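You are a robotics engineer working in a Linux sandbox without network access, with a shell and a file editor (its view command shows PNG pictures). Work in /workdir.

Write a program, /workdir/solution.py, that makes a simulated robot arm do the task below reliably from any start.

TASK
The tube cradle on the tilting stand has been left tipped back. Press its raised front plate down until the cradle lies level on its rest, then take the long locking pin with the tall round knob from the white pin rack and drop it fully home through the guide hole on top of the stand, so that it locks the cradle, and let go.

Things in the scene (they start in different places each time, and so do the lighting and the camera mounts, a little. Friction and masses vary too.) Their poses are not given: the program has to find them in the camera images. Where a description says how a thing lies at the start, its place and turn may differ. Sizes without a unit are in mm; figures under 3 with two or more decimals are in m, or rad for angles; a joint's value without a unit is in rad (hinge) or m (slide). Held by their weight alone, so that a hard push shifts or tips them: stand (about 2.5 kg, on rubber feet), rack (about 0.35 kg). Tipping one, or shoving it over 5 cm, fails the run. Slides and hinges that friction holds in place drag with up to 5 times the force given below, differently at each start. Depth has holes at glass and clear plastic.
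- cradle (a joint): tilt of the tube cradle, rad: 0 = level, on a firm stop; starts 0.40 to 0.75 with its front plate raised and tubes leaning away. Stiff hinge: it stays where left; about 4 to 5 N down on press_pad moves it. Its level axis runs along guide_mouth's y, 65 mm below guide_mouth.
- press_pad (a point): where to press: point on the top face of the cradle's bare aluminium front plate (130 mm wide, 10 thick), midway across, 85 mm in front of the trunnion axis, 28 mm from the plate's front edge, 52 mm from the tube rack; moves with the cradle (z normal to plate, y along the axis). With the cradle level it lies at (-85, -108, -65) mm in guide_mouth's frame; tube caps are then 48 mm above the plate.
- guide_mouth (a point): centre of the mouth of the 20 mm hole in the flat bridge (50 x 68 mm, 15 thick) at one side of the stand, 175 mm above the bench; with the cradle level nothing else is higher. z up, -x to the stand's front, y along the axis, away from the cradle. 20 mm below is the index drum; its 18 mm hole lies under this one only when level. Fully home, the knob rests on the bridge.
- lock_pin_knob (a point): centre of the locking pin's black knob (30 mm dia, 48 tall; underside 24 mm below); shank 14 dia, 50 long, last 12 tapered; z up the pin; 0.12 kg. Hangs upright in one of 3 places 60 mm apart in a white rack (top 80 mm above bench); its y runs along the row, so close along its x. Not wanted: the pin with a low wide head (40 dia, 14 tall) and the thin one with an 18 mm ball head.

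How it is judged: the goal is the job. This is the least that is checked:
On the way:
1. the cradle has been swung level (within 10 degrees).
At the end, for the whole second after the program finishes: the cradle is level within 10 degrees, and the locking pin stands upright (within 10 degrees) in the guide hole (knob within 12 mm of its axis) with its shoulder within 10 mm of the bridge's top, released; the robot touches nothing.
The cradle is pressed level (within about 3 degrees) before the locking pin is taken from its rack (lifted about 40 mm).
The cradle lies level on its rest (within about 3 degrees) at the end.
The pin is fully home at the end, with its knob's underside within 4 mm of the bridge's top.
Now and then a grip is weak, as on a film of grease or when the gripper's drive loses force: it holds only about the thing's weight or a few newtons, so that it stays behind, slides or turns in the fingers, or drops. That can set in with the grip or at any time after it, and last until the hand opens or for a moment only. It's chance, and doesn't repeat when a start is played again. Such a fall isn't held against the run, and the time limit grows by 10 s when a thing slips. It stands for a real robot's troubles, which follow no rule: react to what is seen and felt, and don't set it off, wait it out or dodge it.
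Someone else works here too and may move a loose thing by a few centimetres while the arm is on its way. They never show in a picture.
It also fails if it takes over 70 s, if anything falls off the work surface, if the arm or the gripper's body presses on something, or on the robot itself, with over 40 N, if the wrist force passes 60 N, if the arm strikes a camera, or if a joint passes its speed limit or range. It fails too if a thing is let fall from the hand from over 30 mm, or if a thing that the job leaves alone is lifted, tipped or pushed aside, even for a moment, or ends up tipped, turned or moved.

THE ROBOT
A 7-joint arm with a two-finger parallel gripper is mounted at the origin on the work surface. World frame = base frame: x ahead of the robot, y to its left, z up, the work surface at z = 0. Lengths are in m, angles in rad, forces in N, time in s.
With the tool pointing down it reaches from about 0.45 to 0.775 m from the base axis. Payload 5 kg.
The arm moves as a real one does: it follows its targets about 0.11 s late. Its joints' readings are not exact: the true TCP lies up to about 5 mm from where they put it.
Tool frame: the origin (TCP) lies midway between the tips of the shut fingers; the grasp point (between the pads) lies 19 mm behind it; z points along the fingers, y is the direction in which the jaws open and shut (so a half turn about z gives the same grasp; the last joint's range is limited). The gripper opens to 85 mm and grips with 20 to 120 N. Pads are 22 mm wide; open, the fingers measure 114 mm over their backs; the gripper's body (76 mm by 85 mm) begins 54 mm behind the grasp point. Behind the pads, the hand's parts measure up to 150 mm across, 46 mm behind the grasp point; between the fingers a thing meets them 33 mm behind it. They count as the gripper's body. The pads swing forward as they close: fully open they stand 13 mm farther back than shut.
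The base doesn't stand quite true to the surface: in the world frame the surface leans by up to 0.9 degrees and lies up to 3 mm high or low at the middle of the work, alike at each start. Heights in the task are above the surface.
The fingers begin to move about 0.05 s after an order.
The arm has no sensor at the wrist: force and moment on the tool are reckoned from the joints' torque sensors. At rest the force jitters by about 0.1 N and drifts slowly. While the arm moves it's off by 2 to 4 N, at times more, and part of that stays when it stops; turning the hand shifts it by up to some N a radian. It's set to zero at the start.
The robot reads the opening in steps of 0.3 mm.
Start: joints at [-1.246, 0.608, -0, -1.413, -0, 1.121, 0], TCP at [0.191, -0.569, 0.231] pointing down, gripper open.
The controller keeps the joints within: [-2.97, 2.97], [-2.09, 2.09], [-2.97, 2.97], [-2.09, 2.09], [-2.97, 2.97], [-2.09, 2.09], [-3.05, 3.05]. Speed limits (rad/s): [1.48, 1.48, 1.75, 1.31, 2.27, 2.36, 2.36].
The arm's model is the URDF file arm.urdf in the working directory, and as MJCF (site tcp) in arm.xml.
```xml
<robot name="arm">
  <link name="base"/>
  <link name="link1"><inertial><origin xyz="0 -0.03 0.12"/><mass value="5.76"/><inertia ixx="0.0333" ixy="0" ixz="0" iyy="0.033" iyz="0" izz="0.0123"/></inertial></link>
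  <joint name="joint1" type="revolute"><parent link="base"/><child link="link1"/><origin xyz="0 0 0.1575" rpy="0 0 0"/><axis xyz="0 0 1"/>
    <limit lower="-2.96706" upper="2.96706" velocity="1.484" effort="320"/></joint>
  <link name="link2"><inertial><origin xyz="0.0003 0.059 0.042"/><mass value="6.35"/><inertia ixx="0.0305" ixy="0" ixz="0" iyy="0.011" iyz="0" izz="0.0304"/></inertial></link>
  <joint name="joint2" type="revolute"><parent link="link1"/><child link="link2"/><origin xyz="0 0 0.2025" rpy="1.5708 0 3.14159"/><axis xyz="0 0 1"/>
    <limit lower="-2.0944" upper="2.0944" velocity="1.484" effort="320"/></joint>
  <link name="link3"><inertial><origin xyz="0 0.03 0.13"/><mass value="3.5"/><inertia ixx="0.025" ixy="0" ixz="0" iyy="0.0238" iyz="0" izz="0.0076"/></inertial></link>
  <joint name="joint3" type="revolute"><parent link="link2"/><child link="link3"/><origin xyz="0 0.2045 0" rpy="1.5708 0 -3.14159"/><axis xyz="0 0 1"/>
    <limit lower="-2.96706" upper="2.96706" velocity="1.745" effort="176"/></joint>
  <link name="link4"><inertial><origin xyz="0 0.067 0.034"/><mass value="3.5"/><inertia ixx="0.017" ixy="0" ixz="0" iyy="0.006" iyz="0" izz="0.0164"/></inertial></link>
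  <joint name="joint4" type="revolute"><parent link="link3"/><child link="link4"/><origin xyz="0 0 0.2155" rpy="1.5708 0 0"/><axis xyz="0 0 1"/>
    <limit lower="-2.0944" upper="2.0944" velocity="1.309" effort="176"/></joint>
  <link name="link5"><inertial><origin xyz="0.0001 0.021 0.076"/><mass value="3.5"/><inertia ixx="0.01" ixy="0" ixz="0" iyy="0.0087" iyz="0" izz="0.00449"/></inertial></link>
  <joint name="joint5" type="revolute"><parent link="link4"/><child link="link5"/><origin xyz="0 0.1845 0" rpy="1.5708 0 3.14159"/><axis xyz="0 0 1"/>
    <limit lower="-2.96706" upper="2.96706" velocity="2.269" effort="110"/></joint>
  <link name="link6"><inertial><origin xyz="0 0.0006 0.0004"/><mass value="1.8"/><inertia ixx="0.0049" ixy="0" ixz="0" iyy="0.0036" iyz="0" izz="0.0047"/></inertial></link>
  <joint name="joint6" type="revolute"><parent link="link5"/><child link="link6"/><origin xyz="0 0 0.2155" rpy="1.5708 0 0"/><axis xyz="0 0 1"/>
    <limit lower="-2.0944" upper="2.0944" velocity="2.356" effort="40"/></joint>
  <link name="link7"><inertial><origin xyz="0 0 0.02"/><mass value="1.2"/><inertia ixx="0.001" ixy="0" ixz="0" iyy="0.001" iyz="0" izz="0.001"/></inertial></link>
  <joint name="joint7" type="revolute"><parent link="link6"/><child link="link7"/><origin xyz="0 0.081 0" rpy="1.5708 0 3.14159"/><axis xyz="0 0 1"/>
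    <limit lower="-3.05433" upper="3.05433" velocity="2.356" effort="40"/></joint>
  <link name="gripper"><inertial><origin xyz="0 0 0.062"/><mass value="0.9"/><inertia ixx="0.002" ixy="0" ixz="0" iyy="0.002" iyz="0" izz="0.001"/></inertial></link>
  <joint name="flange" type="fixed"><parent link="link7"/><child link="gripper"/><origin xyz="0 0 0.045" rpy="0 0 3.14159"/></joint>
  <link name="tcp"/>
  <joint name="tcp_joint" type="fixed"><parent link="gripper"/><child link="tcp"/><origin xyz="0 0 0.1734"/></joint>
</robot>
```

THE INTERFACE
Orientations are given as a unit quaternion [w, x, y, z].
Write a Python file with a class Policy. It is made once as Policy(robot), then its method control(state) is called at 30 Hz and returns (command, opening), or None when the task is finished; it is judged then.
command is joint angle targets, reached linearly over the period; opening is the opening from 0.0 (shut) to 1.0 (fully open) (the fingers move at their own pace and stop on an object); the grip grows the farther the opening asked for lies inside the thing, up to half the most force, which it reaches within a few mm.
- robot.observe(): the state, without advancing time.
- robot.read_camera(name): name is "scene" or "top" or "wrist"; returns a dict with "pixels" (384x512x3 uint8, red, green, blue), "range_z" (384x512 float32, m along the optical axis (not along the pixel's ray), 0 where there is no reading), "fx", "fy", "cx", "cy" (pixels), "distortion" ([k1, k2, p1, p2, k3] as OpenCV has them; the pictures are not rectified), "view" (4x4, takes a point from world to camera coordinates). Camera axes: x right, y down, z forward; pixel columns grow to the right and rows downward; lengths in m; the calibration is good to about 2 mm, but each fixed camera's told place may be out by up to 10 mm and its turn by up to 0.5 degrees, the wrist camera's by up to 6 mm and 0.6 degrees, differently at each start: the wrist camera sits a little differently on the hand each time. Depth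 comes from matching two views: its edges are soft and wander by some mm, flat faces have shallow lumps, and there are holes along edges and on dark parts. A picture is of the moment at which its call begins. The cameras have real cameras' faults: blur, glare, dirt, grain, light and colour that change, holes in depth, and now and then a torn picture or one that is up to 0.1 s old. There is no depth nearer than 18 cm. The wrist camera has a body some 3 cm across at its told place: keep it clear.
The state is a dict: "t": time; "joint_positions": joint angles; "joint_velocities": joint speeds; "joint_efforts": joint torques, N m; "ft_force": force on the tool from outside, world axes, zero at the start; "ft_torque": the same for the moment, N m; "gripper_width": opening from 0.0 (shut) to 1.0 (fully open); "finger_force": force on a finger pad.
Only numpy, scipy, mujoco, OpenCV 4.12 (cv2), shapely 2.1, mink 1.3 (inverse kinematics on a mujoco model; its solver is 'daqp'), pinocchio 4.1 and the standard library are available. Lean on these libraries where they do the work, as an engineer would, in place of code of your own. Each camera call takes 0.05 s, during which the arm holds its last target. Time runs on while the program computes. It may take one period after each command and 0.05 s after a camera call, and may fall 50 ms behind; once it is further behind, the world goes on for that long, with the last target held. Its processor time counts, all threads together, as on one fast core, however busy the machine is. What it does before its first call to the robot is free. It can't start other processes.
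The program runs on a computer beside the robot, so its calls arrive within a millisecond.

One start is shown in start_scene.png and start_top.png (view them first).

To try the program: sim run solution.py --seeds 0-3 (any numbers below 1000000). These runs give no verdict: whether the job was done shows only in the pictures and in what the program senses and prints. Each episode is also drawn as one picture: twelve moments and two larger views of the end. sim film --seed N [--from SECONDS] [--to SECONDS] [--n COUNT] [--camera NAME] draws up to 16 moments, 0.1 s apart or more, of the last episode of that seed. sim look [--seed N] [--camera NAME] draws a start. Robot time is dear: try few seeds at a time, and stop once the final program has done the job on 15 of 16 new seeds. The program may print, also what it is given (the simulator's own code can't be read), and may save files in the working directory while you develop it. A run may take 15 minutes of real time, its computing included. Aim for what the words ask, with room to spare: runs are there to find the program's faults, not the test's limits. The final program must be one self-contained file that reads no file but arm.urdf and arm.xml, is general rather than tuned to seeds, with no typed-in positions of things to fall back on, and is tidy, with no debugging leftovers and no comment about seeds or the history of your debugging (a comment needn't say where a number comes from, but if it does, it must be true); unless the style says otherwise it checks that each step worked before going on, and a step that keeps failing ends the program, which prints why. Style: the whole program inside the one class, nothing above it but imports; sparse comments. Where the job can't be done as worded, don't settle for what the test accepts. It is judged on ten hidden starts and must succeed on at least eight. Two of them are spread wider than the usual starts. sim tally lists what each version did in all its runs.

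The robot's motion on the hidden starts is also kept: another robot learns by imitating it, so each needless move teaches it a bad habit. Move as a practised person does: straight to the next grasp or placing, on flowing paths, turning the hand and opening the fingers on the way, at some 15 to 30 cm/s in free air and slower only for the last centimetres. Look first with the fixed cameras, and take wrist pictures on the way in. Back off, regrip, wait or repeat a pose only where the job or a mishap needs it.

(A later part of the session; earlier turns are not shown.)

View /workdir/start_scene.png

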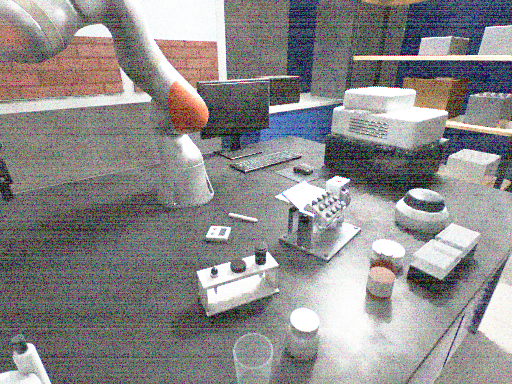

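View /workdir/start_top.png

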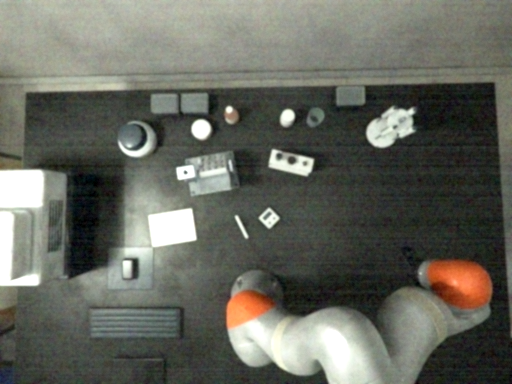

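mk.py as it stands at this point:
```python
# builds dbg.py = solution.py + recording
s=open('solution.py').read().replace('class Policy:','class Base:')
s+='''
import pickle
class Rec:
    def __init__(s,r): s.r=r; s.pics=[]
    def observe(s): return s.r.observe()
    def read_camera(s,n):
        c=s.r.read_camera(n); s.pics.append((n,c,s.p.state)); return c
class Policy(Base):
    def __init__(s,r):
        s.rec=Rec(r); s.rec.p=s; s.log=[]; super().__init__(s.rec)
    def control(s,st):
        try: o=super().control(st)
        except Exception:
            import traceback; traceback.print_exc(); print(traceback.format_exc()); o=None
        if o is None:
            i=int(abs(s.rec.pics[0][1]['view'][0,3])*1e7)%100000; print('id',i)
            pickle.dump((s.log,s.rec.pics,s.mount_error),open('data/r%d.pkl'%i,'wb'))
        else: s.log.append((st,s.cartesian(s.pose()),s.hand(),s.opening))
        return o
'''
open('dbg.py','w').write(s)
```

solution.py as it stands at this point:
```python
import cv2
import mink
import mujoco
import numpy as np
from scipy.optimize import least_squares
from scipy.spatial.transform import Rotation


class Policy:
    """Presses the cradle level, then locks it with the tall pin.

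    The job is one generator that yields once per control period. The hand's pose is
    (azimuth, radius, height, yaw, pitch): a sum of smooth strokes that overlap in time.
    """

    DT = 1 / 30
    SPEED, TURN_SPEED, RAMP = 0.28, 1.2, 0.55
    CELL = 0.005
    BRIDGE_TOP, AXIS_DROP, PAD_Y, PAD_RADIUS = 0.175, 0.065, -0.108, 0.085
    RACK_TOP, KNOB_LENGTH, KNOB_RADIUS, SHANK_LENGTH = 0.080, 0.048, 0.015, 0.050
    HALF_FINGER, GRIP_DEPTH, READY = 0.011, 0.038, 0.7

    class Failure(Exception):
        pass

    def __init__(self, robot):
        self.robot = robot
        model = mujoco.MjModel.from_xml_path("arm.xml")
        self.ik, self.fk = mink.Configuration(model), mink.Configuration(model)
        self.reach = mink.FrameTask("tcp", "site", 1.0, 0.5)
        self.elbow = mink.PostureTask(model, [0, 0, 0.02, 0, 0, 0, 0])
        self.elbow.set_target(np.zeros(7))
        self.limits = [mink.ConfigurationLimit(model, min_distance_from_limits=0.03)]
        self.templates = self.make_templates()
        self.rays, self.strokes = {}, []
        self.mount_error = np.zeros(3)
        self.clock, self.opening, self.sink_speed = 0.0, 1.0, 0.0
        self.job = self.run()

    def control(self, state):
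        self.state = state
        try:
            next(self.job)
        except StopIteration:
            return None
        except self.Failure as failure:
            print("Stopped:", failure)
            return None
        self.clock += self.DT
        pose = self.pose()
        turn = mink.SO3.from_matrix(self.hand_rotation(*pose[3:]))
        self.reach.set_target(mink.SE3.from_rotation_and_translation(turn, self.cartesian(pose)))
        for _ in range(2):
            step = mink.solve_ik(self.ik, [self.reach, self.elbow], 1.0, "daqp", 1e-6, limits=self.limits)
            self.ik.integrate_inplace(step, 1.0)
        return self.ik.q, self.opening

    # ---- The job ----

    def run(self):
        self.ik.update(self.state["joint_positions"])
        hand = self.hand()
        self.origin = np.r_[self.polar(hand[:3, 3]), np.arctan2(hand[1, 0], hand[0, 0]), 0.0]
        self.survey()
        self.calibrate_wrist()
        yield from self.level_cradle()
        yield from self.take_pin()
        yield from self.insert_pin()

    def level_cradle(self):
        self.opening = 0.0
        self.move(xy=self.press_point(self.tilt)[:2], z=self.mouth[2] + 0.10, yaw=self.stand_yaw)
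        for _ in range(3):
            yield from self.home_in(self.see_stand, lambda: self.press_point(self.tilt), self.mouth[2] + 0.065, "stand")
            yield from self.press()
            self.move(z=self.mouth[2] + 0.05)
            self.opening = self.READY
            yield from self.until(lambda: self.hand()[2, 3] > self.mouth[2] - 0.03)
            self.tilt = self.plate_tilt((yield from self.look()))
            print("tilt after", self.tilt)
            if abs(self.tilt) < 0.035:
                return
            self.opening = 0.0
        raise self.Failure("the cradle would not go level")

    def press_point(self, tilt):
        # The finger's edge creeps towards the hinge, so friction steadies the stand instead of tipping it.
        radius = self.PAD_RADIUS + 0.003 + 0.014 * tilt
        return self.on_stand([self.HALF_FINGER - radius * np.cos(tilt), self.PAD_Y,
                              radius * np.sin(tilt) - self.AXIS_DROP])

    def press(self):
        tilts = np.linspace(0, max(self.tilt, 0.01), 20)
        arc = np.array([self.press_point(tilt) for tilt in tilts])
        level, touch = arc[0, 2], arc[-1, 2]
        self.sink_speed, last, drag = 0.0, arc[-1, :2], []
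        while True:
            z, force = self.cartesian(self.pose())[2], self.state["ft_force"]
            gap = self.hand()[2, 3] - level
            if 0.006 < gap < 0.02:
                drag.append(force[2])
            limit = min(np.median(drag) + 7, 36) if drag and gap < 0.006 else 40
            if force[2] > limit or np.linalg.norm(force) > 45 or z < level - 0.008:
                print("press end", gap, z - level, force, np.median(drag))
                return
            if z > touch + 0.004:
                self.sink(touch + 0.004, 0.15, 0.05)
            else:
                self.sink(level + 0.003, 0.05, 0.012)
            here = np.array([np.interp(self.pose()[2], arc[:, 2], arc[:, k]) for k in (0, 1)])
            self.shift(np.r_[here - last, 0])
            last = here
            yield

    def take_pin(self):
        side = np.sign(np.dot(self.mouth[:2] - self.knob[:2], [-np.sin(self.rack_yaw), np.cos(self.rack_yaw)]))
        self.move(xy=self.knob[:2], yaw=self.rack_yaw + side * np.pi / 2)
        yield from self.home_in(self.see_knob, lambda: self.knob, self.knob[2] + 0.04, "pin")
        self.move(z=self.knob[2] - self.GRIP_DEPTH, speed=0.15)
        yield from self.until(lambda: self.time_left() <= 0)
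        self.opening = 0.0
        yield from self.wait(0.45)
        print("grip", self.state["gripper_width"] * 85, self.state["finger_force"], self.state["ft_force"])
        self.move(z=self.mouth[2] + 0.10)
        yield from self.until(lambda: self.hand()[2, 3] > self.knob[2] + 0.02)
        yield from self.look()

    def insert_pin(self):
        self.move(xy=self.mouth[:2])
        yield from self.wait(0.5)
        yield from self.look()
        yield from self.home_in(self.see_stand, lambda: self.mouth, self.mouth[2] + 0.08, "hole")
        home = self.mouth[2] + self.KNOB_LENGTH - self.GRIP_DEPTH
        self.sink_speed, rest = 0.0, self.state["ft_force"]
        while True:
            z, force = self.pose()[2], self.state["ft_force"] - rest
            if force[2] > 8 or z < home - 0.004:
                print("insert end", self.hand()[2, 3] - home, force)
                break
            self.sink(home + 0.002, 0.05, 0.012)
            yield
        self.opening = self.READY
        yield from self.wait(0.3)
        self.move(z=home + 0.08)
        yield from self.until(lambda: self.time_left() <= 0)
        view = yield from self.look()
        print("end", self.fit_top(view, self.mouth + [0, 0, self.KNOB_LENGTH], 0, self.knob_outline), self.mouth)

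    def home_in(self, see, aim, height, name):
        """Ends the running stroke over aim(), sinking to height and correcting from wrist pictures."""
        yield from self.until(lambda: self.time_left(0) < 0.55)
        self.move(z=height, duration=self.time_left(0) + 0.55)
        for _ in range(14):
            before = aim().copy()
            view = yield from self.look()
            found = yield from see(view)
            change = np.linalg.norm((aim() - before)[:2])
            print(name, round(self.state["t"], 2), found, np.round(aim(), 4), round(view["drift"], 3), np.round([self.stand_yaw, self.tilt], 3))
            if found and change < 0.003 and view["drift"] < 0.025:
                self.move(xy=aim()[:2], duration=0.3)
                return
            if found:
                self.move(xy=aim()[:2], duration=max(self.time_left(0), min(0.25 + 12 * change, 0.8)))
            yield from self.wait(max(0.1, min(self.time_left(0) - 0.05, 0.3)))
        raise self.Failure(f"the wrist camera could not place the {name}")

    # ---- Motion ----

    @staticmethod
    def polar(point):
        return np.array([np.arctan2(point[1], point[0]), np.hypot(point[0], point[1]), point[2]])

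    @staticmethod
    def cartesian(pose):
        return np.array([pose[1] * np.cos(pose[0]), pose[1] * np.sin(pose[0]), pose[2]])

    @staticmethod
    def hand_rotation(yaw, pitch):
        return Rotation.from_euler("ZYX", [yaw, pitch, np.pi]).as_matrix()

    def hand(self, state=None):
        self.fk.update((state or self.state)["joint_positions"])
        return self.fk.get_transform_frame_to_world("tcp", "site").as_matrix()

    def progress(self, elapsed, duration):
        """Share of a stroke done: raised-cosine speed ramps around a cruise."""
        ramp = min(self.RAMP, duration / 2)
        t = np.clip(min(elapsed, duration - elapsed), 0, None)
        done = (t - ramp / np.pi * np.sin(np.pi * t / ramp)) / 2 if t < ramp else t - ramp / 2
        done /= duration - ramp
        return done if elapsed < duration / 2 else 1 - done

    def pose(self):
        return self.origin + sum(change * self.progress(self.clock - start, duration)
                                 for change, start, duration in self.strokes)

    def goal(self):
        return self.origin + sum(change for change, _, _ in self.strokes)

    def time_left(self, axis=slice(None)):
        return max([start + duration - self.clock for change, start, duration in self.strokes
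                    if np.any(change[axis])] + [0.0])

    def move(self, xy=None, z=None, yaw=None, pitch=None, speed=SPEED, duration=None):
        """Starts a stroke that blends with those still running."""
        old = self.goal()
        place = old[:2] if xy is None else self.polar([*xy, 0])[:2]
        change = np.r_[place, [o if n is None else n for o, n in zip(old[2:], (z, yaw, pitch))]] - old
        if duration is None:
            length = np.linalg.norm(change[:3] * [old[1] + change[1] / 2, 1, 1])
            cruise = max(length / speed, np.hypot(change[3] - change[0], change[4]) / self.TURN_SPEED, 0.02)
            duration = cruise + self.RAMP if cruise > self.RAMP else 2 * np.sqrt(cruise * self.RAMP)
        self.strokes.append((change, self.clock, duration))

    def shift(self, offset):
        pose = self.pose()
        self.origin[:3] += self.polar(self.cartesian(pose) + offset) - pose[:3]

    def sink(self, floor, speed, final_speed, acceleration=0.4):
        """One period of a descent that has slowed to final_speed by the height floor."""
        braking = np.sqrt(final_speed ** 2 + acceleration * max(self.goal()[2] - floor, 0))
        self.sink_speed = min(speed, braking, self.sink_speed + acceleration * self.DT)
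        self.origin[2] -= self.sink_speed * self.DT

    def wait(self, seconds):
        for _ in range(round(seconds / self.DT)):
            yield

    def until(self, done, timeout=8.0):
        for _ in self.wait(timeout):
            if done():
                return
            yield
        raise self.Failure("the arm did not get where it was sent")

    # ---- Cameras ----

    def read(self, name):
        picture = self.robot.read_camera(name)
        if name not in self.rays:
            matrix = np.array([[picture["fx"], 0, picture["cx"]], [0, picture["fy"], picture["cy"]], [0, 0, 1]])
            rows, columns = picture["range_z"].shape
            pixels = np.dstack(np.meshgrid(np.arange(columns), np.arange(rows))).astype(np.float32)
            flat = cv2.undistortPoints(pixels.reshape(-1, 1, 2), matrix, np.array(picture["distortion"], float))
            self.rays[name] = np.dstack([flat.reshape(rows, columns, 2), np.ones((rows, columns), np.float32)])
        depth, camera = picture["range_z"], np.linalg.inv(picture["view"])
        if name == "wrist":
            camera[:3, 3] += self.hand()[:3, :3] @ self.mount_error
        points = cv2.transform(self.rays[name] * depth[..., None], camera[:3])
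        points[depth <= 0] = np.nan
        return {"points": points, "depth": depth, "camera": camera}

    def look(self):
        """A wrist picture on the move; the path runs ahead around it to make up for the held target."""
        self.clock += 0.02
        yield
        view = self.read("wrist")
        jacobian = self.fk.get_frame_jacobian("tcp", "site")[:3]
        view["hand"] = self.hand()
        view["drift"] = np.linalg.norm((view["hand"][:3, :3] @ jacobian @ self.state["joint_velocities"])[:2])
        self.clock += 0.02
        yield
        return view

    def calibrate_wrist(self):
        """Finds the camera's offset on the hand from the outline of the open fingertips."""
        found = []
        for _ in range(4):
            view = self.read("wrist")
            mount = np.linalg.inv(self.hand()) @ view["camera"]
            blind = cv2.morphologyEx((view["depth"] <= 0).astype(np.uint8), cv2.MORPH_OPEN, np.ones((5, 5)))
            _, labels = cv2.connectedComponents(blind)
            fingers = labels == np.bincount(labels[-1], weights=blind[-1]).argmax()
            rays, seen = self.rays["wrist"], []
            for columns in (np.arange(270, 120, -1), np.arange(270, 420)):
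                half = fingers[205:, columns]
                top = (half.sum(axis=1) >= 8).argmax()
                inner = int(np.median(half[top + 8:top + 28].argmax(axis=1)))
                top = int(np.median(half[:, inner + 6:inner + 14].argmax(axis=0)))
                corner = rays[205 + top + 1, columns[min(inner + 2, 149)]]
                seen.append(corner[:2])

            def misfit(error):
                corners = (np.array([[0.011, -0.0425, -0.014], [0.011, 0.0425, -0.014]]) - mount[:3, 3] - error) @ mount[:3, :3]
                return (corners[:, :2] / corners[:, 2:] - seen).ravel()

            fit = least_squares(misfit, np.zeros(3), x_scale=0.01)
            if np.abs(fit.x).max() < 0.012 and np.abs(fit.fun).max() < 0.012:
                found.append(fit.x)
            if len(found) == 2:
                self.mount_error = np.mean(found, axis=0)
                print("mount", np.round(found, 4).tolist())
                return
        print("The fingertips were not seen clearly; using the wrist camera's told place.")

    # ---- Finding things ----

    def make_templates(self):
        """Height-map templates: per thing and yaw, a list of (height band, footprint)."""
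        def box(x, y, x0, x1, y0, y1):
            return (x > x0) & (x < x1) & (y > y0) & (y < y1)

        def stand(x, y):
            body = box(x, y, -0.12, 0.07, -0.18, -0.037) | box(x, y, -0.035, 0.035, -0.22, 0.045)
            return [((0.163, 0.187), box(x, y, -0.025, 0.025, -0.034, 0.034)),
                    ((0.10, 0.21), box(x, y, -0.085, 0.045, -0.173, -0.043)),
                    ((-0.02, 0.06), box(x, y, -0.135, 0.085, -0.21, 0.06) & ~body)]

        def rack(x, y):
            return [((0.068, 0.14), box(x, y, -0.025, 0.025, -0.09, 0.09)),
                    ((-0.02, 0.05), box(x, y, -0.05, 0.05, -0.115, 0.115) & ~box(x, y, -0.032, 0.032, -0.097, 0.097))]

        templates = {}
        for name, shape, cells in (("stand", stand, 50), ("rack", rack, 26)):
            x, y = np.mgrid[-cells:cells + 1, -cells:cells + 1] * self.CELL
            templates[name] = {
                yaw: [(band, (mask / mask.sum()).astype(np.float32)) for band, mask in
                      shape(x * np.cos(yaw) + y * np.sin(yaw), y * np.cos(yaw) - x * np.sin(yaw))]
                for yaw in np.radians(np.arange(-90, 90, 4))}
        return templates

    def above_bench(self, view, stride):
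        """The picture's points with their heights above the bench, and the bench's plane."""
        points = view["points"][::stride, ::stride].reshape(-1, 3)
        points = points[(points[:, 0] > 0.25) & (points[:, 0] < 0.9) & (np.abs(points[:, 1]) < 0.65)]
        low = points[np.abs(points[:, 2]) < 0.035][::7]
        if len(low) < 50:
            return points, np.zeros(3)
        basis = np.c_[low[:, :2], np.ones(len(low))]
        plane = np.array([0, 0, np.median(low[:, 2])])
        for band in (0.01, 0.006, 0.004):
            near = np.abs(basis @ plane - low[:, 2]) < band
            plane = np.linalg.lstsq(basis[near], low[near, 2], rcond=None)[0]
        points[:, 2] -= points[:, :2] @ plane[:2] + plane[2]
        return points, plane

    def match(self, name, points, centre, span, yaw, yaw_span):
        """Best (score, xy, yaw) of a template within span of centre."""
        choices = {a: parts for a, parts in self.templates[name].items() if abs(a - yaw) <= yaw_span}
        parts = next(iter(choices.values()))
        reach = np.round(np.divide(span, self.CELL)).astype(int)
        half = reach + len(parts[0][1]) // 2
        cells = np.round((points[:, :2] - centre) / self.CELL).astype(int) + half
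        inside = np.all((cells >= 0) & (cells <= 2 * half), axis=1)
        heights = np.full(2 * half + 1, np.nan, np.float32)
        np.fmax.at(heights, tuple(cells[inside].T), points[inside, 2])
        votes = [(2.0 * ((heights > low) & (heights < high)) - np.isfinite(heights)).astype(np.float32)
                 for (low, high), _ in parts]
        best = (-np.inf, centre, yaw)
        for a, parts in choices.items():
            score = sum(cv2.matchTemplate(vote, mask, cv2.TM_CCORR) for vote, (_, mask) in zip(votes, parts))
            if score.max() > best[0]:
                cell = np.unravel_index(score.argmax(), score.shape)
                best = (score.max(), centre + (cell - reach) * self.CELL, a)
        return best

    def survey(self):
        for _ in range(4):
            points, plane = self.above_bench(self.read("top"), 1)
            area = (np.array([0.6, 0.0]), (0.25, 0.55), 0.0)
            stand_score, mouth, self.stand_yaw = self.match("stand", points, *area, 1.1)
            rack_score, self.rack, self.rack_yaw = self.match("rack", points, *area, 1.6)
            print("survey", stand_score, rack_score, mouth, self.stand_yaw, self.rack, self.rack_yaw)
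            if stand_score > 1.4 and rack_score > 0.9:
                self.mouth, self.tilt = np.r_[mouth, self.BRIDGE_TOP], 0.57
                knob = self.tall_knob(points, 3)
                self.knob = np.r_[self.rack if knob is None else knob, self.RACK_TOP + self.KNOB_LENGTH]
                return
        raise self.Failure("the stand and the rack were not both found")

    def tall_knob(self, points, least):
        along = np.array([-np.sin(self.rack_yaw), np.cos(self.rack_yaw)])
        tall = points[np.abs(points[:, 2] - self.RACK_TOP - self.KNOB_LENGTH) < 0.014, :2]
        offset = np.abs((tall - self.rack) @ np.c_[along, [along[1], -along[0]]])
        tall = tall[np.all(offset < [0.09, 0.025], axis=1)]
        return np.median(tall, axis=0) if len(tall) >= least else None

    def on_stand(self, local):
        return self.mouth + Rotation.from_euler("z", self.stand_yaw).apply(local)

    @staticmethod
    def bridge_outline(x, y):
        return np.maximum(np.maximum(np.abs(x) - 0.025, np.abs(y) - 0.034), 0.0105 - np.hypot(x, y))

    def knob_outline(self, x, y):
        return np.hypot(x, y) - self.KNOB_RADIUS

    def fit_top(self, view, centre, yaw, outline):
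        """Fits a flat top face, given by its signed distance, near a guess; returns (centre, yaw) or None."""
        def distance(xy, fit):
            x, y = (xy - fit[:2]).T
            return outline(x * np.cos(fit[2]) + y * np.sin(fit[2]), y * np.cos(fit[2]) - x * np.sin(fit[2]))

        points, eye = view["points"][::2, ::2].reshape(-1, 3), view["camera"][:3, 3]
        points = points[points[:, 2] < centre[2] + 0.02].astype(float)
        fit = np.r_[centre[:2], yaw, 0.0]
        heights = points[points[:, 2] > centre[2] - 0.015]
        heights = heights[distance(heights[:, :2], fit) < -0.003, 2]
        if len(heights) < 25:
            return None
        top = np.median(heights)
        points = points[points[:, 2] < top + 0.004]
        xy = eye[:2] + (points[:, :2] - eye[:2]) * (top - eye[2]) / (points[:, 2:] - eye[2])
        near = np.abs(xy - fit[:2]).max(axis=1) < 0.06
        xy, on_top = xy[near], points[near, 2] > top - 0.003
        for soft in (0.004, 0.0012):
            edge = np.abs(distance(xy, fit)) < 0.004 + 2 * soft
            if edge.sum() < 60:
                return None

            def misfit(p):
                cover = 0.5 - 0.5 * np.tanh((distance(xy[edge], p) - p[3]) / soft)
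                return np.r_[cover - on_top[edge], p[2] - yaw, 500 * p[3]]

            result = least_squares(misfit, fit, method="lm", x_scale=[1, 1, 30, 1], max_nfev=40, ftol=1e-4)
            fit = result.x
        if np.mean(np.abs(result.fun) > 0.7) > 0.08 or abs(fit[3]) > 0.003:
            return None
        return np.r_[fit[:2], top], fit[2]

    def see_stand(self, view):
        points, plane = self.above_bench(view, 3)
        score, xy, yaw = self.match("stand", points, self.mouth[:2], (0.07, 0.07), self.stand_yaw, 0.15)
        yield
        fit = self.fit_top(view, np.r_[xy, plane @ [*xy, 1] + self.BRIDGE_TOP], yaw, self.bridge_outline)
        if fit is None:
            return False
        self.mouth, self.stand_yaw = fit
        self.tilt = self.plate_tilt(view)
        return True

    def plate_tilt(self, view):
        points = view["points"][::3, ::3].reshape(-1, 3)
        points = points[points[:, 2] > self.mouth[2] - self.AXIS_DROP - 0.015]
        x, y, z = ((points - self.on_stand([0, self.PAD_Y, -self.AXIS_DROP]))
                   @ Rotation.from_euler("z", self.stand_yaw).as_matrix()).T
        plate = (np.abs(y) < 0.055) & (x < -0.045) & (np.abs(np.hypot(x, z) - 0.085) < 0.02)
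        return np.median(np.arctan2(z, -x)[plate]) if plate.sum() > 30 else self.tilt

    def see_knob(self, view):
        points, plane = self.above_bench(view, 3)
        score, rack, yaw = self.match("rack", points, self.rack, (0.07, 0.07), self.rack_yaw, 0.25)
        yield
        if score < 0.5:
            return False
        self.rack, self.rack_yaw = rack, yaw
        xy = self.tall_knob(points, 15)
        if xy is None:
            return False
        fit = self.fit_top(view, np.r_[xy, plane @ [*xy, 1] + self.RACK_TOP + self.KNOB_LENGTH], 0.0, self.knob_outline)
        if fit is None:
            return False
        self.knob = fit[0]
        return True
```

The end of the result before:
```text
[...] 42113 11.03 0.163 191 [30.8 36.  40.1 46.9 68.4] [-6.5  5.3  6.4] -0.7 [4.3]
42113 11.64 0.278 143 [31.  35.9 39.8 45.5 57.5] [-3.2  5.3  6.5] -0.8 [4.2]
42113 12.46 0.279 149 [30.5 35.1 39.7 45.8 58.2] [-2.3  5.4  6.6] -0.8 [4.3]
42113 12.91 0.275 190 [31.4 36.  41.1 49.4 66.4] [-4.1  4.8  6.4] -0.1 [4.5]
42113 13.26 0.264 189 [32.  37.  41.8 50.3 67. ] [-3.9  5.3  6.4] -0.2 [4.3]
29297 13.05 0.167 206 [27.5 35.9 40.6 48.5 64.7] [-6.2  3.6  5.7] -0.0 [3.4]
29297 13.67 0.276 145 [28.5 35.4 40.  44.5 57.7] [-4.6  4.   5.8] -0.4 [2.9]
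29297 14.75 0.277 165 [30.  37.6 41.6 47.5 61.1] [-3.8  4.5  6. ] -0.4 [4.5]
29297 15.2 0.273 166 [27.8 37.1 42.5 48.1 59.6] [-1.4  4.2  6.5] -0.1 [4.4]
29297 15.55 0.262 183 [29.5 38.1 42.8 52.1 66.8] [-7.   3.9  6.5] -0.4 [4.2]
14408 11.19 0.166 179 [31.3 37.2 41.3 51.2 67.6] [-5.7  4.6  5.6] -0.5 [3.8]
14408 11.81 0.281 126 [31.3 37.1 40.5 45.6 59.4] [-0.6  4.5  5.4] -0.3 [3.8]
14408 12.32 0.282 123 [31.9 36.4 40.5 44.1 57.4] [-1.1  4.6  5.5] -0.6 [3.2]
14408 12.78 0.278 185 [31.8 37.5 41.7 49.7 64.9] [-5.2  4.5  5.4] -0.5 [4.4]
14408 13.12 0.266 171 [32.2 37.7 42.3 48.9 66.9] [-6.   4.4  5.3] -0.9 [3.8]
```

```bash
cd /workdir; cat > ed.py <<'E'
s=open('solution.py').read()
a=s.index("    # ---- The job ----"); b=s.index("    # ---- Motion ----")
s=s[:a]+'''    # ---- The job ----

    def run(self):
        self.ik.update(self.state["joint_positions"])
        hand = self.hand()
        self.origin = np.r_[self.polar(hand[:3, 3]), np.arctan2(hand[1, 0], hand[0, 0]), 0.0]
        self.survey()
        self.calibrate_wrist()
        yield from self.level_cradle()
        pick = self.take_upright_pin()
        for _ in range(5):
            try:
                yield from pick
                yield from self.insert_pin()
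                if (yield from self.leave_pin()):
                    return
                print("The pin is not home.")
            except self.Mishap as mishap:
                print(f"At {self.state['t']:.1f} s: {mishap}.")
            pick = self.recover_pin()
        raise self.Failure("the pin was not seated in five tries")

    def level_cradle(self):
        def over_pad():
            return np.r_[self.press_point(self.tilt)[:2], self.mouth[2] + 0.065]

        self.opening = 0.0
        self.move(xy=over_pad()[:2], z=self.mouth[2] + 0.09, yaw=self.stand_yaw)
        for _ in range(4):
            yield from self.home_in(self.see_stand, over_pad, "stand")
            if self.tilt < self.LEVEL:
                return
            on_rest = yield from self.press()
            self.move(z=self.mouth[2] + 0.055)
            yield from self.until(lambda: self.hand()[2, 3] > self.mouth[2] - 0.033)
            self.see_tilt(self.above_bench((yield from self.look()), 3)[0])
            print("tilt after", self.tilt)
            if on_rest and self.tilt < self.LEVEL:
                return
        raise self.Failure("the cradle would not go level")

    def press_point(self, tilt):
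        # The finger's edge creeps towards the hinge, so friction steadies the stand instead of tipping it.
        radius = self.PAD_RADIUS + 0.002 + 0.010 * tilt
        return self.on_stand([self.HALF_FINGER - radius * np.cos(tilt), self.PAD_Y,
                              radius * np.sin(tilt) - self.AXIS_DROP])

    def press(self):
        """Follows the pad's arc down; tells whether the firm stop was felt."""
        arc = np.array([self.press_point(tilt) for tilt in np.linspace(0, self.tilt, 20)])
        level, touch = arc[0, 2], arc[-1, 2]
        self.sink_speed, last = 0.0, arc[-1, :2]
        free, drag = [self.state["ft_force"]], []
        for _ in self.wait(8.0):
            z, force = self.hand()[2, 3], self.state["ft_force"] - np.median(free[-10:], axis=0)
            if z > touch + 0.012:
                free.append(self.state["ft_force"])
            elif z < touch - 0.003:
                drag.append(force[2])
            on_rest = z < level + 0.006 and force[2] > (np.median(drag[-15:]) + 5 if len(drag) > 5 else 28)
            missed = len(drag) > 12 and np.mean(drag) < 1.5 or z < level - 0.008
            if on_rest or missed or np.linalg.norm(force) > 42:
                print("press end", z - level, force, np.median(drag), on_rest, missed)
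                self.ease_off()
                return on_rest
            if self.goal()[2] > touch:
                self.sink(touch + 0.002, 0.15, 0.04)
            else:
                self.sink(level + 0.002, 0.06, 0.008)
            here = np.array([np.interp(self.pose()[2], arc[:, 2], arc[:, k]) for k in (0, 1)])
            self.shift(here - last + self.give(force))
            last = here
            yield
        return False

    def take_upright_pin(self):
        along = [-np.sin(self.rack_yaw), np.cos(self.rack_yaw)]
        side = np.sign(np.dot(self.mouth[:2] - self.knob[:2], along))
        self.opening = self.READY
        self.move(xy=self.knob[:2], yaw=self.rack_yaw + side * np.pi / 2)
        yield from self.home_in(self.see_knob, lambda: self.knob + [0, 0, 0.042], "pin")
        yield from self.grasp(self.knob[2] - self.GRIP_DEPTH)
        self.tip = np.array([0, 0, self.KNOB_LENGTH + self.SHANK_LENGTH - self.GRIP_DEPTH])
        self.move(z=self.mouth[2] + 0.10)
        yield from self.until(lambda: self.hand()[2, 3] > self.knob[2] + 0.03)
        self.see_held_pin((yield from self.look()))

    def grasp(self, height):
        self.sink_speed, free = 0.0, self.state["ft_force"]
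        while self.goal()[2] > height:
            if self.state["ft_force"][2] - free[2] > 10:
                self.ease_off()
                raise self.Mishap("the fingers met something on the way down")
            self.sink(height, 0.15, 0.01, 0.5)
            yield
        self.opening = 0.0
        yield from self.wait(0.2)
        yield from self.until(lambda: self.state["finger_force"] > 15 or self.state["gripper_width"] < 0.2, 0.5)
        yield from self.wait(0.07)
        print("grip", self.state["gripper_width"] * 85, self.state["finger_force"], self.hand()[2, 3] - height)
        if not 0.27 < self.state["gripper_width"] < 0.42:
            raise self.Mishap("the fingers did not close on the knob")
        self.holding = True

    def insert_pin(self):
        def hand_for_tip(height):
            return self.mouth + [0, 0, height] - self.hand_rotation(*self.goal()[3:]) @ self.tip

        def see(view):
            self.see_held_pin(view)
            return (yield from self.see_stand(view))

        self.move(xy=hand_for_tip(0)[:2], z=hand_for_tip(0.04)[2])
        for _ in range(3):
            yield from self.home_in(see, lambda: hand_for_tip(0.02), "guide hole")
            entry, home = hand_for_tip(0)[2], hand_for_tip(-self.SHANK_LENGTH)[2]
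            self.sink_speed, free = 0.0, self.state["ft_force"]
            while self.goal()[2] > home - 0.001:
                force = self.state["ft_force"] - free
                if force[2] > 7:
                    self.ease_off()
                    break
                if self.goal()[2] > entry - 0.004:
                    self.sink(entry + 0.002, 0.08, 0.025)
                else:
                    self.sink(home + 0.003, 0.08, 0.01)
                self.shift(self.give(force))
                yield
            print("insert end", self.hand()[2, 3] - home, force)
            if self.hand()[2, 3] < home + 0.015:
                return
            print("The pin caught on the way in; aiming again.")
            self.move(z=hand_for_tip(0.025)[2], speed=0.1)
            yield from self.until(lambda: self.time_left() <= 0)
        raise self.Failure("the pin would not enter the guide hole")

    def leave_pin(self):
        """Lets go, lifts clear and tells whether the knob rests on the bridge."""
        self.holding, self.opening = False, self.READY
        yield from self.until(lambda: self.state["gripper_width"] > 0.42, 0.5)
        self.move(z=self.mouth[2] + self.KNOB_LENGTH + 0.05)
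        yield from self.until(lambda: self.time_left() <= 0)
        return (yield from self.pin_is_home())

    def pin_is_home(self):
        seat = self.mouth + [0, 0, self.KNOB_LENGTH]
        for _ in range(2):
            fit = self.fit_top((yield from self.look()), seat, 0.0, self.knob_outline)
            print("end", fit and fit[0] - seat)
            if fit and abs(fit[0][2] - seat[2]) < 0.004:
                return True
        return False

    def recover_pin(self):
        self.holding, self.opening = False, self.READY
        self.strokes, self.origin = [], self.pose()
        self.move(z=0.3)
        yield from self.wait(2.5)
        self.read("top"), self.read("scene"), self.read("wrist")
        raise self.Failure("lost")

    def home_in(self, see, aim, name):
        """Brings the running stroke to its end at aim(), corrected by wrist pictures until two agree."""
        yield from self.until(lambda: self.time_left(0) < 0.45)
        self.move(z=aim()[2], duration=max(self.time_left(0) + 0.45, self.stroke_time(abs(aim()[2] - self.goal()[2]))))
        for _ in range(14):
            before = aim()
            view = yield from self.look()
            found = yield from see(view)
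            change = np.linalg.norm((aim() - before)[:2])
            print(name, round(self.state["t"], 2), found, np.round(aim(), 4), round(view["drift"], 3), np.round([self.stand_yaw, self.tilt], 3), np.round(self.tip, 4))
            if found:
                self.move(xy=aim()[:2], z=aim()[2], duration=max(self.time_left(0), min(0.3 + 12 * change, 0.8)))
                if change < 0.003 and view["drift"] < 0.035:
                    return
            yield from self.wait(np.clip(self.time_left(0) - 0.1, 0.1, 0.25))
        raise self.Failure(f"the wrist camera could not place the {name}")

'''+s[b:]
s=s.replace('''    class Failure(Exception):
        pass
''','''    LEVEL = 0.035

    class Failure(Exception):
        """Ends the program."""

    class Mishap(Exception):
        """The pin has to be found and taken again."""
''').replace("0.038, 0.7\n\n    LEVEL","0.038, 0.7\n    LEVEL")
s=s.replace('''            next(self.job)
''','''            if self.holding and state["gripper_width"] < 0.24:
                self.job.throw(self.Mishap("the pin slipped out of the fingers"))
            else:
                next(self.job)
''')
s=s.replace("        self.mount_error = np.zeros(3)\n","        self.mount_error, self.tip, self.holding = np.zeros(3), np.zeros(3), False\n")
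s=s.replace("0.28, 1.2, 0.55","0.28, 1.5, 0.55")
a=s.index("            length = np.linalg.norm(change[:3]"); b=s.index("    def sink(")
s=s[:a]+'''            length = np.linalg.norm(change[:3] * [old[1] + change[1] / 2, 1, 1])
            duration = self.stroke_time(length, np.hypot(change[3] - change[0], change[4]), speed)
        self.strokes.append((change, self.clock, duration))

    def stroke_time(self, length, turn=0.0, speed=SPEED):
        cruise = max(length / speed, turn / self.TURN_SPEED, 0.02)
        return cruise + self.RAMP if cruise > self.RAMP else 2 * np.sqrt(cruise * self.RAMP)

    def shift(self, offset):
        pose = self.pose()
        self.origin[:3] += self.polar(self.cartesian(pose) + [*offset, 0]) - pose[:3]

    def give(self, force):
        """One period's sideways yielding to a contact force."""
        size = np.linalg.norm(force[:2])
        return force[:2] / max(size, 1e-6) * np.clip(size - 5, 0, 25) * 0.0005 * self.DT

    def ease_off(self):
        """Ends a descent at once, taking back what the arm still lags behind."""
        self.strokes, self.origin = [], self.pose()
        self.origin[2] = self.hand()[2, 3] + 0.001

'''+s[b:]
s=s.replace('''                return
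            yield
        raise self.Failure("the arm did not get where it was sent")
''','''                return
            yield
''')
a=s.index("        self.tilt = self.plate_tilt(view)"); b=s.index("    def see_knob")
s=s[:a]+'''        self.see_tilt(points)
        return True

    def see_tilt(self, points):
        hinge = np.r_[self.on_stand([0, self.PAD_Y, 0])[:2], self.BRIDGE_TOP - self.AXIS_DROP]
        x, y, z = ((points - hinge) @ Rotation.from_euler("z", self.stand_yaw).as_matrix()).T
        plate = (np.abs(y) < 0.055) & (x < -0.045) & (z > -0.015) & (np.abs(np.hypot(x, z) - 0.085) < 0.02)
        if plate.sum() > 30:
            self.tilt = np.median(np.arctan2(z, -x)[plate])

    def see_held_pin(self, view):
        """Updates the tip's place in the hand from the strip of shank that shows below the knob."""
        hand = view["hand"]
        x, y, z = ((view["points"][150:300, 220:320].reshape(-1, 3) - hand[:3, 3]) @ hand[:3, :3]).T
        shank = (np.abs(y) < 0.009) & (x > -0.015) & (x < 0.011) & (z < self.tip[2] + 0.012)
        if shank.sum() > 50:
            slide = (np.percentile(z[shank], 25) - 0.0365) / 1.15
            self.tip[2] = self.KNOB_LENGTH + self.SHANK_LENGTH - self.GRIP_DEPTH + (slide if slide > 0.004 else 0)
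        print("held", shank.sum(), self.tip)

'''+s[b:]
open('solution.py','w').write(s)
E
python ed.py; python mk.py; sim run dbg.py --seeds 4-15 | grep -v -E "survey|mount|drawn|printed"
```

```text
seed 4: ran (18.3 s, 0.1 s of it while the program computed)
  peaks (forces smoothed over 0.04 s; joint_speed as a share of its limit): {'wrist_N': 21.61, 'joint_speed': 0.67}
    stand 3.6 True [0.5905 0.1108 0.2472] 0.272 [-0.22   0.636] [0. 0. 0.]
    stand 4.02 True [0.592  0.1106 0.247 ] 0.034 [-0.2    0.624] [0. 0. 0.]
    press end -0.002847609366355988 [-7.92710317  0.05475873 16.23315506] 6.029410227627511 True False
    tilt after -0.0021376120081039868
    pin 8.95 True [ 0.6368 -0.2695  0.1804] 0.268 [-0.2   -0.002] [0. 0. 0.]
    pin 9.37 True [ 0.6353 -0.2702  0.1801] 0.051 [-0.2   -0.002] [0. 0. 0.]
    pin 9.75 True [ 0.6359 -0.2706  0.1797] 0.008 [-0.2   -0.002] [0. 0. 0.]
    grip 28.474004683840747 58.67974167689681 4.844801638093088e-05
    held 117 [0.   0.   0.06]
    held 88 [0.   0.   0.06]
    guide hole 13.75 True [0.6765 0.206  0.2619] 0.27 [-0.2   -0.004] [0.   0.   0.06]
    held 106 [0.   0.   0.06]
    guide hole 14.13 True [0.6767 0.2075 0.2621] 0.047 [-0.214 -0.004] [0.   0.   0.06]
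    held 106 [0.   0.   0.06]
    guide hole 14.52 True [0.6768 0.2078 0.262 ] 0.008 [-0.213 -0.003] [0.   0.   0.06]
    insert end 0.004063334007715441 [-4.6429441  -1.20035647 23.40884997]
    end [-3.94607994e-04  2.63840451e-04 -8.91234279e-05]
    id 56513
seed 5: ran (16.58 s, 0.05 s of it while the program computed)
  peaks (forces smoothed over 0.04 s; joint_speed as a share of its limit): {'wrist_N': 18.76, 'joint_speed': 0.66}
    stand 2.32 True [ 0.5725 -0.2413  0.2483] 0.273 [-0.128  0.719] [0. 0. 0.]
    stand 2.7 True [ 0.5725 -0.24    0.2484] 0.047 [-0.128  0.719] [0. 0. 0.]
    stand 3.05 True [ 0.5741 -0.2417  0.2485] 0.007 [-0.099  0.697] [0. 0. 0.]
    press end -0.0018246568525337736 [-6.14412583  0.05470167 13.9876894 ] 6.822031614259365 True False
    tilt after 0.0038167966978460512
    pin 7.98 True [0.6812 0.1466 0.1764] 0.274 [-0.099  0.004] [0. 0. 0.]
    pin 8.4 True [0.6802 0.1477 0.1766] 0.009 [-0.099  0.004] [0. 0. 0.]
    grip 28.474004683840747 58.68288613826735 4.7615000604156466e-05
    held 111 [0.   0.   0.06]
    held 80 [0.   0.   0.06]
    guide hole 11.7 True [ 0.643  -0.1393  0.2637] 0.266 [-0.121  0.001] [0.   0.   0.06]
    held 106 [0.   0.   0.06]
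    guide hole 12.08 True [ 0.6433 -0.1402  0.2639] 0.039 [-0.122  0.002] [0.   0.   0.06]
    held 119 [0.   0.   0.06]
    guide hole 12.43 True [ 0.6433 -0.1406  0.264 ] 0.005 [-0.12   0.002] [0.   0.   0.06]
    insert end -0.0001549210827622438 [-0.93204932  0.3898114   1.92734098]
    end [-2.97408320e-04  5.29152124e-05 -1.04322612e-04]
    id 38958
seed 6: ran (18.32 s, 0.12 s of it while the program computed)
  peaks (forces smoothed over 0.04 s; joint_speed as a share of its limit): {'wrist_N': 27.49, 'joint_speed': 0.66}
    stand 3.75 True [0.4815 0.1815 0.245 ] 0.252 [-0.092  0.476] [0. 0. 0.]
    stand 4.13 True [0.4834 0.1803 0.2447] 0.049 [-0.065  0.465] [0. 0. 0.]
    stand 4.52 True [0.4833 0.1803 0.2447] 0.011 [-0.066  0.465] [0. 0. 0.]
    press end -0.002144319179385082 [-7.07612567 -0.48127796 22.53576017] 12.988808786261332 True False
    tilt after -0.01104095722393779
    pin 9.18 True [ 0.5931 -0.158   0.1776] 0.264 [-0.066 -0.011] [0. 0. 0.]
    pin 9.6 True [ 0.5932 -0.1585  0.1778] 0.032 [-0.066 -0.011] [0. 0. 0.]
    grip 28.474004683840747 58.53970463387668 2.6598906610358908e-05
    held 150 [0.   0.   0.06]
    held 135 [0.   0.   0.06]
    guide hole 13.47 True [0.5601 0.2859 0.2595] 0.275 [-0.074 -0.003] [0.   0.   0.06]
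    held 147 [0.   0.   0.06]
    guide hole 13.85 True [0.56   0.2875 0.2596] 0.057 [-0.067 -0.007] [0.   0.   0.06]
    held 159 [0.   0.   0.06]
    guide hole 14.23 True [0.5601 0.2872 0.2595] 0.008 [-0.055 -0.007] [0.   0.   0.06]
    insert end 0.00025547642135598236 [-0.95101882 -0.41698231 10.4067857 ]
    end [-0.00021031  0.00015428  0.0002285 ]
    id 56245
seed 7: ran (14.41 s, 0.09 s of it while the program computed)
  peaks (forces smoothed over 0.04 s; joint_speed as a share of its limit): {'wrist_N': 29.93, 'joint_speed': 0.61}
    stand 2.33 True [ 0.4454 -0.1513  0.2459] 0.251 [-0.15  0.62] [0. 0. 0.]
    stand 2.74 True [ 0.4465 -0.1511  0.246 ] 0.055 [-0.135  0.614] [0. 0. 0.]
    stand 3.09 True [ 0.4469 -0.1505  0.246 ] 0.005 [-0.138  0.613] [0. 0. 0.]
    press end -0.0015007836910510552 [-8.43265851  2.46234659 25.01742676] 14.481029847522978 True False
    tilt after -0.004032861539389404
    pin 7.92 True [0.5394 0.2605 0.1745] 0.295 [-0.138 -0.004] [0. 0. 0.]
    pin 8.31 True [0.5391 0.2616 0.1745] 0.051 [-0.138 -0.004] [0. 0. 0.]
    pin 8.66 True [0.5395 0.2618 0.1742] 0.005 [-0.138 -0.004] [0. 0. 0.]
    grip 28.474004683840747 58.53050731122494 1.547361516368584e-05
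    At 10.5 s: the pin slipped out of the fingers.
    Stopped: lost
    id 44346
seed 8: ran (18.42 s, 0.09 s of it while the program computed)
  peaks (forces smoothed over 0.04 s; joint_speed as a share of its limit): {'wrist_N': 15.49, 'joint_speed': 0.62}; upsets: ['stand was moved 16 mm at 5.0 s']
    stand 3.76 True [0.5293 0.1738 0.2436] 0.259 [0.124 0.532] [0. 0. 0.]
    stand 4.17 True [0.5298 0.1744 0.2439] 0.018 [0.131 0.531] [0. 0. 0.]
    press end -0.0005603480671725614 [-5.58252609 -1.92100565  9.32872916] 4.614505335373432 True False
    tilt after -0.0032483937098804266
    pin 8.71 True [ 0.6435 -0.2203  0.1787] 0.292 [ 0.131 -0.003] [0. 0. 0.]
    pin 9.09 True [ 0.6431 -0.2203  0.1786] 0.057 [ 0.131 -0.003] [0. 0. 0.]
    pin 9.44 True [ 0.6429 -0.2206  0.1785] 0.003 [ 0.131 -0.003] [0. 0. 0.]
    grip 28.474004683840747 58.67867600172758 -1.5048275600837435e-05
    held 134 [0.   0.   0.06]
    held 120 [0.   0.   0.06]
    guide hole 13.57 True [0.5919 0.3074 0.2591] 0.269 [ 0.145 -0.001] [0.   0.   0.06]
    held 149 [0.   0.   0.06]
    guide hole 13.99 True [0.5912 0.3083 0.2597] 0.077 [ 0.131 -0.006] [0.   0.   0.06]
    held 155 [0.   0.   0.06]
    guide hole 14.34 True [0.591  0.3085 0.2594] 0.008 [ 0.144 -0.   ] [0.   0.   0.06]
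    insert end 0.000236822392719771 [-1.72641793  0.51271754  8.12124491]
    end [2.19379310e-04 7.57899571e-05 2.39067197e-04]
    id 83777
seed 9: ran (17.07 s, 0.1 s of it while the program computed)
  peaks (forces smoothed over 0.04 s; joint_speed as a share of its limit): {'wrist_N': 35.0, 'joint_speed': 0.63}; upsets: ['stand was moved 22 mm at 4.0 s']
    stand 2.43 True [ 0.441  -0.1229  0.2456] 0.249 [0.111 0.767] [0. 0. 0.]
    stand 2.85 True [ 0.4423 -0.1227  0.246 ] 0.039 [0.134 0.75 ] [0. 0. 0.]
    stand 3.2 True [ 0.4426 -0.1229  0.2461] 0.006 [0.135 0.747] [0. 0. 0.]
    press end -0.001907729947219522 [-6.883618    0.41430022 30.74613143] 18.20261205470087 True False
    tilt after 0.004427971827136816
    pin 8.33 True [0.5022 0.3112 0.173 ] 0.297 [0.135 0.004] [0. 0. 0.]
    pin 8.75 True [0.5007 0.3121 0.1736] 0.029 [0.135 0.004] [0. 0. 0.]
    grip 28.474004683840747 58.48056636750698 1.5237855756439211e-05
    held 167 [0.   0.   0.06]
    held 129 [0.   0.   0.06]
    guide hole 12.15 True [ 0.4656 -0.0195  0.2613] 0.262 [0.12  0.004] [0.   0.   0.06]
    held 159 [0.   0.   0.06]
    guide hole 12.57 True [ 0.4654 -0.0203  0.2611] 0.085 [0.116 0.003] [0.   0.   0.06]
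    held 179 [0.   0.   0.06]
    guide hole 12.92 True [ 0.4652 -0.0205  0.2612] 0.012 [0.135 0.003] [0.   0.   0.06]
    insert end -0.00012387517899478673 [ 0.42230816  0.49079296 -1.19885819]
    end [-2.12813058e-04 -1.14849862e-04 -3.49279046e-05]
    id 7110
seed 10: ran (19.17 s, 0.07 s of it while the program computed)
  peaks (forces smoothed over 0.04 s; joint_speed as a share of its limit): {'wrist_N': 26.02, 'joint_speed': 0.65}
    stand 4.07 True [0.4665 0.2606 0.2446] 0.259 [-0.18   0.503] [0. 0. 0.]
    stand 4.48 True [0.4662 0.2613 0.2443] 0.008 [-0.177  0.505] [0. 0. 0.]
    press end -0.002400559304247707 [-6.95011756 -0.78046063 22.29519065] 13.994636581296263 True False
    tilt after -0.003119521821696625
    pin 9.58 True [ 0.487  -0.1141  0.1762] 0.205 [-0.177 -0.003] [0. 0. 0.]
    pin 9.97 True [ 0.4864 -0.1151  0.1759] 0.038 [-0.177 -0.003] [0. 0. 0.]
    pin 10.32 True [ 0.4867 -0.1151  0.1759] 0.006 [-0.177 -0.003] [0. 0. 0.]
    grip 28.474004683840747 58.20247340016067 2.6244758347671038e-06
    held 161 [0.   0.   0.06]
    held 125 [0.   0.   0.06]
    guide hole 14.32 True [0.5524 0.3573 0.2587] 0.297 [-0.171 -0.015] [0.   0.   0.06]
    held 159 [0.   0.   0.06]
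    guide hole 14.7 True [0.5526 0.3589 0.2588] 0.06 [-0.175 -0.016] [0.   0.   0.06]
    held 171 [0.   0.   0.06]
    guide hole 15.08 True [0.5524 0.359  0.2588] 0.008 [-0.168 -0.016] [0.   0.   0.06]
    insert end 0.00018895087718093229 [-1.85952214 -0.41577936  8.87349018]
    end [-4.92611199e-04 -4.77027001e-04  7.39884377e-06]
    id 82271
seed 11: ran (19.28 s, 0.08 s of it while the program computed)
  peaks (forces smoothed over 0.04 s; joint_speed as a share of its limit): {'wrist_N': 27.39, 'joint_speed': 0.64}
    stand 4.12 True [0.459  0.268  0.2415] 0.252 [-0.241  0.596] [0. 0. 0.]
    stand 4.53 True [0.4579 0.2702 0.2419] 0.026 [-0.26  0.61] [0. 0. 0.]
    press end -0.00013188776997002938 [-9.83242908  0.05477767 22.60792696] 12.652780727112692 True False
    tilt after 0.0042535099388252085
    pin 9.33 True [ 0.5134 -0.1883  0.1762] 0.275 [-0.26   0.004] [0. 0. 0.]
    pin 9.75 True [ 0.5128 -0.1889  0.1759] 0.051 [-0.26   0.004] [0. 0. 0.]
    pin 10.1 True [ 0.5126 -0.189   0.1758] 0.003 [-0.26   0.004] [0. 0. 0.]
    grip 28.474004683840747 58.52157628163695 -5.14019624336115e-05
    held 151 [0.   0.   0.06]
    held 139 [0.   0.   0.06]
    guide hole 14.4 True [0.5494 0.3613 0.2574] 0.287 [-0.249 -0.025] [0.   0.   0.06]
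    held 167 [0.   0.   0.06]
    guide hole 14.78 True [0.5494 0.3622 0.2578] 0.053 [-0.233 -0.022] [0.   0.   0.06]
    held 168 [0.   0.   0.06]
    guide hole 15.13 True [0.5492 0.3621 0.2579] 0.004 [-0.242 -0.025] [0.   0.   0.06]
    insert end -7.024149288345494e-05 [-0.99706523  0.93930389 -0.95392926]
    end [ 0.00031467 -0.000495    0.00017403]
    id 78938
seed 12: ran (16.57 s, 0.09 s of it while the program computed)
  peaks (forces smoothed over 0.04 s; joint_speed as a share of its limit): {'wrist_N': 25.37, 'joint_speed': 0.58}
    stand 1.89 True [ 0.4376 -0.292   0.2459] 0.256 [-0.164  0.728] [0. 0. 0.]
    stand 2.31 True [ 0.4385 -0.2925  0.2458] 0.014 [-0.142  0.713] [0. 0. 0.]
    press end -6.821145474111834e-05 [-11.78459679   2.9822561   21.15699305] 7.4386158867071055 True False
    tilt after 0.011437638405760925
    pin 7.47 True [0.5025 0.2347 0.1717] 0.28 [-0.142  0.011] [0. 0. 0.]
    pin 7.89 True [0.5016 0.2352 0.1717] 0.008 [-0.142  0.011] [0. 0. 0.]
    grip 28.474004683840747 58.419507164508104 -2.311936128748804e-05
    held 137 [0.   0.   0.06]
    held 110 [0.   0.   0.06]
    guide hole 11.72 True [ 0.513  -0.1944  0.2603] 0.269 [-0.163  0.009] [0.   0.   0.06]
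    held 148 [0.   0.   0.06]
    guide hole 12.07 True [ 0.5131 -0.195   0.2605] 0.058 [-0.175  0.012] [0.   0.   0.06]
    held 136 [0.   0.   0.06]
    guide hole 12.43 True [ 0.5128 -0.1949  0.2607] 0.004 [-0.169  0.01 ] [0.   0.   0.06]
    insert end -0.0001458428072193263 [1.17285017 0.20757444 1.94183246]
    end [1.51372928e-04 1.78806272e-04 4.35416102e-05]
    id 7364
seed 13: ran (16.62 s, 0.1 s of it while the program computed)
  peaks (forces smoothed over 0.04 s; joint_speed as a share of its limit): {'wrist_N': 33.92, 'joint_speed': 0.66}; upsets: ['stand was moved 32 mm at 2.1 s']
    stand 2.27 True [ 0.3963 -0.1913  0.2454] 0.247 [-0.127  0.744] [0. 0. 0.]
    stand 2.68 True [ 0.3966 -0.1904  0.2458] 0.033 [-0.123  0.737] [0. 0. 0.]
    press end -0.001517821703008057 [-8.94930257  2.083474   29.87858184] 14.95214001246641 True False
    tilt after -0.0018900620511868053
    pin 7.85 True [0.5351 0.2398 0.1736] 0.298 [-0.123 -0.002] [0. 0. 0.]
    pin 8.27 True [0.5341 0.2416 0.174 ] 0.033 [-0.123 -0.002] [0. 0. 0.]
    grip 28.474004683840747 58.41208627447486 2.3282061673096655e-05
    held 152 [0.   0.   0.06]
    held 134 [0.   0.   0.06]
    guide hole 11.73 True [ 0.465  -0.0897  0.2615] 0.26 [-0.129 -0.001] [0.   0.   0.06]
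    held 151 [0.   0.   0.06]
    guide hole 12.12 True [ 0.4649 -0.091   0.2613] 0.053 [-0.133 -0.002] [0.   0.   0.06]
    held 169 [0.   0.   0.06]
    guide hole 12.47 True [ 0.4649 -0.0907  0.2612] 0.007 [-0.129 -0.001] [0.   0.   0.06]
    insert end -7.124912547193385e-05 [ 2.01593673 -1.80511516 -0.19581269]
    end [-0.00051622  0.00061755 -0.00015258]
    id 17650
seed 14: ran (15.79 s, 0.06 s of it while the program computed)
  peaks (forces smoothed over 0.04 s; joint_speed as a share of its limit): {'wrist_N': 25.57, 'joint_speed': 0.64}
    stand 1.93 True [ 0.491  -0.3293  0.2468] 0.267 [0.179 0.602] [0. 0. 0.]
    stand 2.34 True [ 0.4916 -0.3288  0.2464] 0.023 [0.188 0.593] [0. 0. 0.]
    press end 0.0002223089376308246 [-9.63432637 -1.27136077 24.73433276] 16.539712728769715 True False
    tilt after 0.011353653461641623
    pin 7.04 True [0.5783 0.026  0.1743] 0.227 [0.188 0.011] [0. 0. 0.]
    pin 7.46 True [0.5781 0.026  0.1742] 0.039 [0.188 0.011] [0. 0. 0.]
    pin 7.81 True [0.5779 0.0259 0.1744] 0.002 [0.188 0.011] [0. 0. 0.]
    grip 28.474004683840747 58.489690627902746 8.659633754931617e-06
    held 175 [0.   0.   0.06]
    held 154 [0.   0.   0.06]
    guide hole 10.91 True [ 0.5355 -0.2121  0.2611] 0.274 [0.173 0.011] [0.   0.   0.06]
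    held 173 [0.   0.   0.06]
    guide hole 11.29 True [ 0.5355 -0.2134  0.2611] 0.058 [0.167 0.011] [0.   0.   0.06]
    held 200 [0.   0.   0.06]
    guide hole 11.64 True [ 0.5352 -0.2129  0.2613] 0.006 [0.18  0.012] [0.   0.   0.06]
    insert end -1.6147829023926974e-06 [-1.85920296  0.63087628  3.02627294]
    end [ 6.05369164e-05 -5.47735487e-04  9.64891911e-06]
    id 1222
seed 15: ran (19.49 s, 0.14 s of it while the program computed)
  peaks (forces smoothed over 0.04 s; joint_speed as a share of its limit): {'wrist_N': 20.24, 'joint_speed': 0.66}
    stand 3.84 True [0.4402 0.1886 0.246 ] 0.242 [-0.22   0.548] [0. 0. 0.]
    stand 4.26 True [0.4389 0.1912 0.2456] 0.038 [-0.238  0.561] [0. 0. 0.]
    stand 4.64 True [0.4395 0.1904 0.2456] 0.012 [-0.23   0.555] [0. 0. 0.]
    press end -0.0033486537834691854 [-6.2553652  -0.36679662 14.20813888] 7.862787446072566 True False
    tilt after -0.008937859762702829
    pin 9.84 True [ 0.4988 -0.2361  0.1797] 0.257 [-0.23  -0.009] [0. 0. 0.]
    pin 10.26 True [ 0.4982 -0.2364  0.1789] 0.065 [-0.23  -0.009] [0. 0. 0.]
    pin 10.61 True [ 0.4982 -0.2365  0.1785] 0.004 [-0.23  -0.009] [0. 0. 0.]
    grip 28.474004683840747 58.39961720763149 8.930886804869864e-06
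    held 117 [0.   0.   0.06]
    held 104 [0.   0.   0.06]
    guide hole 14.78 True [0.5296 0.2822 0.2602] 0.281 [-0.243 -0.018] [0.   0.   0.06]
    held 110 [0.   0.   0.06]
    guide hole 15.16 True [0.5293 0.2837 0.2607] 0.054 [-0.217 -0.032] [0.   0.   0.06]
    held 123 [0.   0.   0.06]
    guide hole 15.54 True [0.5292 0.2838 0.2606] 0.007 [-0.239 -0.031] [0.   0.   0.06]
    insert end 0.0016507205903839584 [-2.53869861 -0.27539721 10.52898593]
    end [-8.56546090e-04 -1.26299967e-04  5.13572693e-05]
    id 43459
12 run
```

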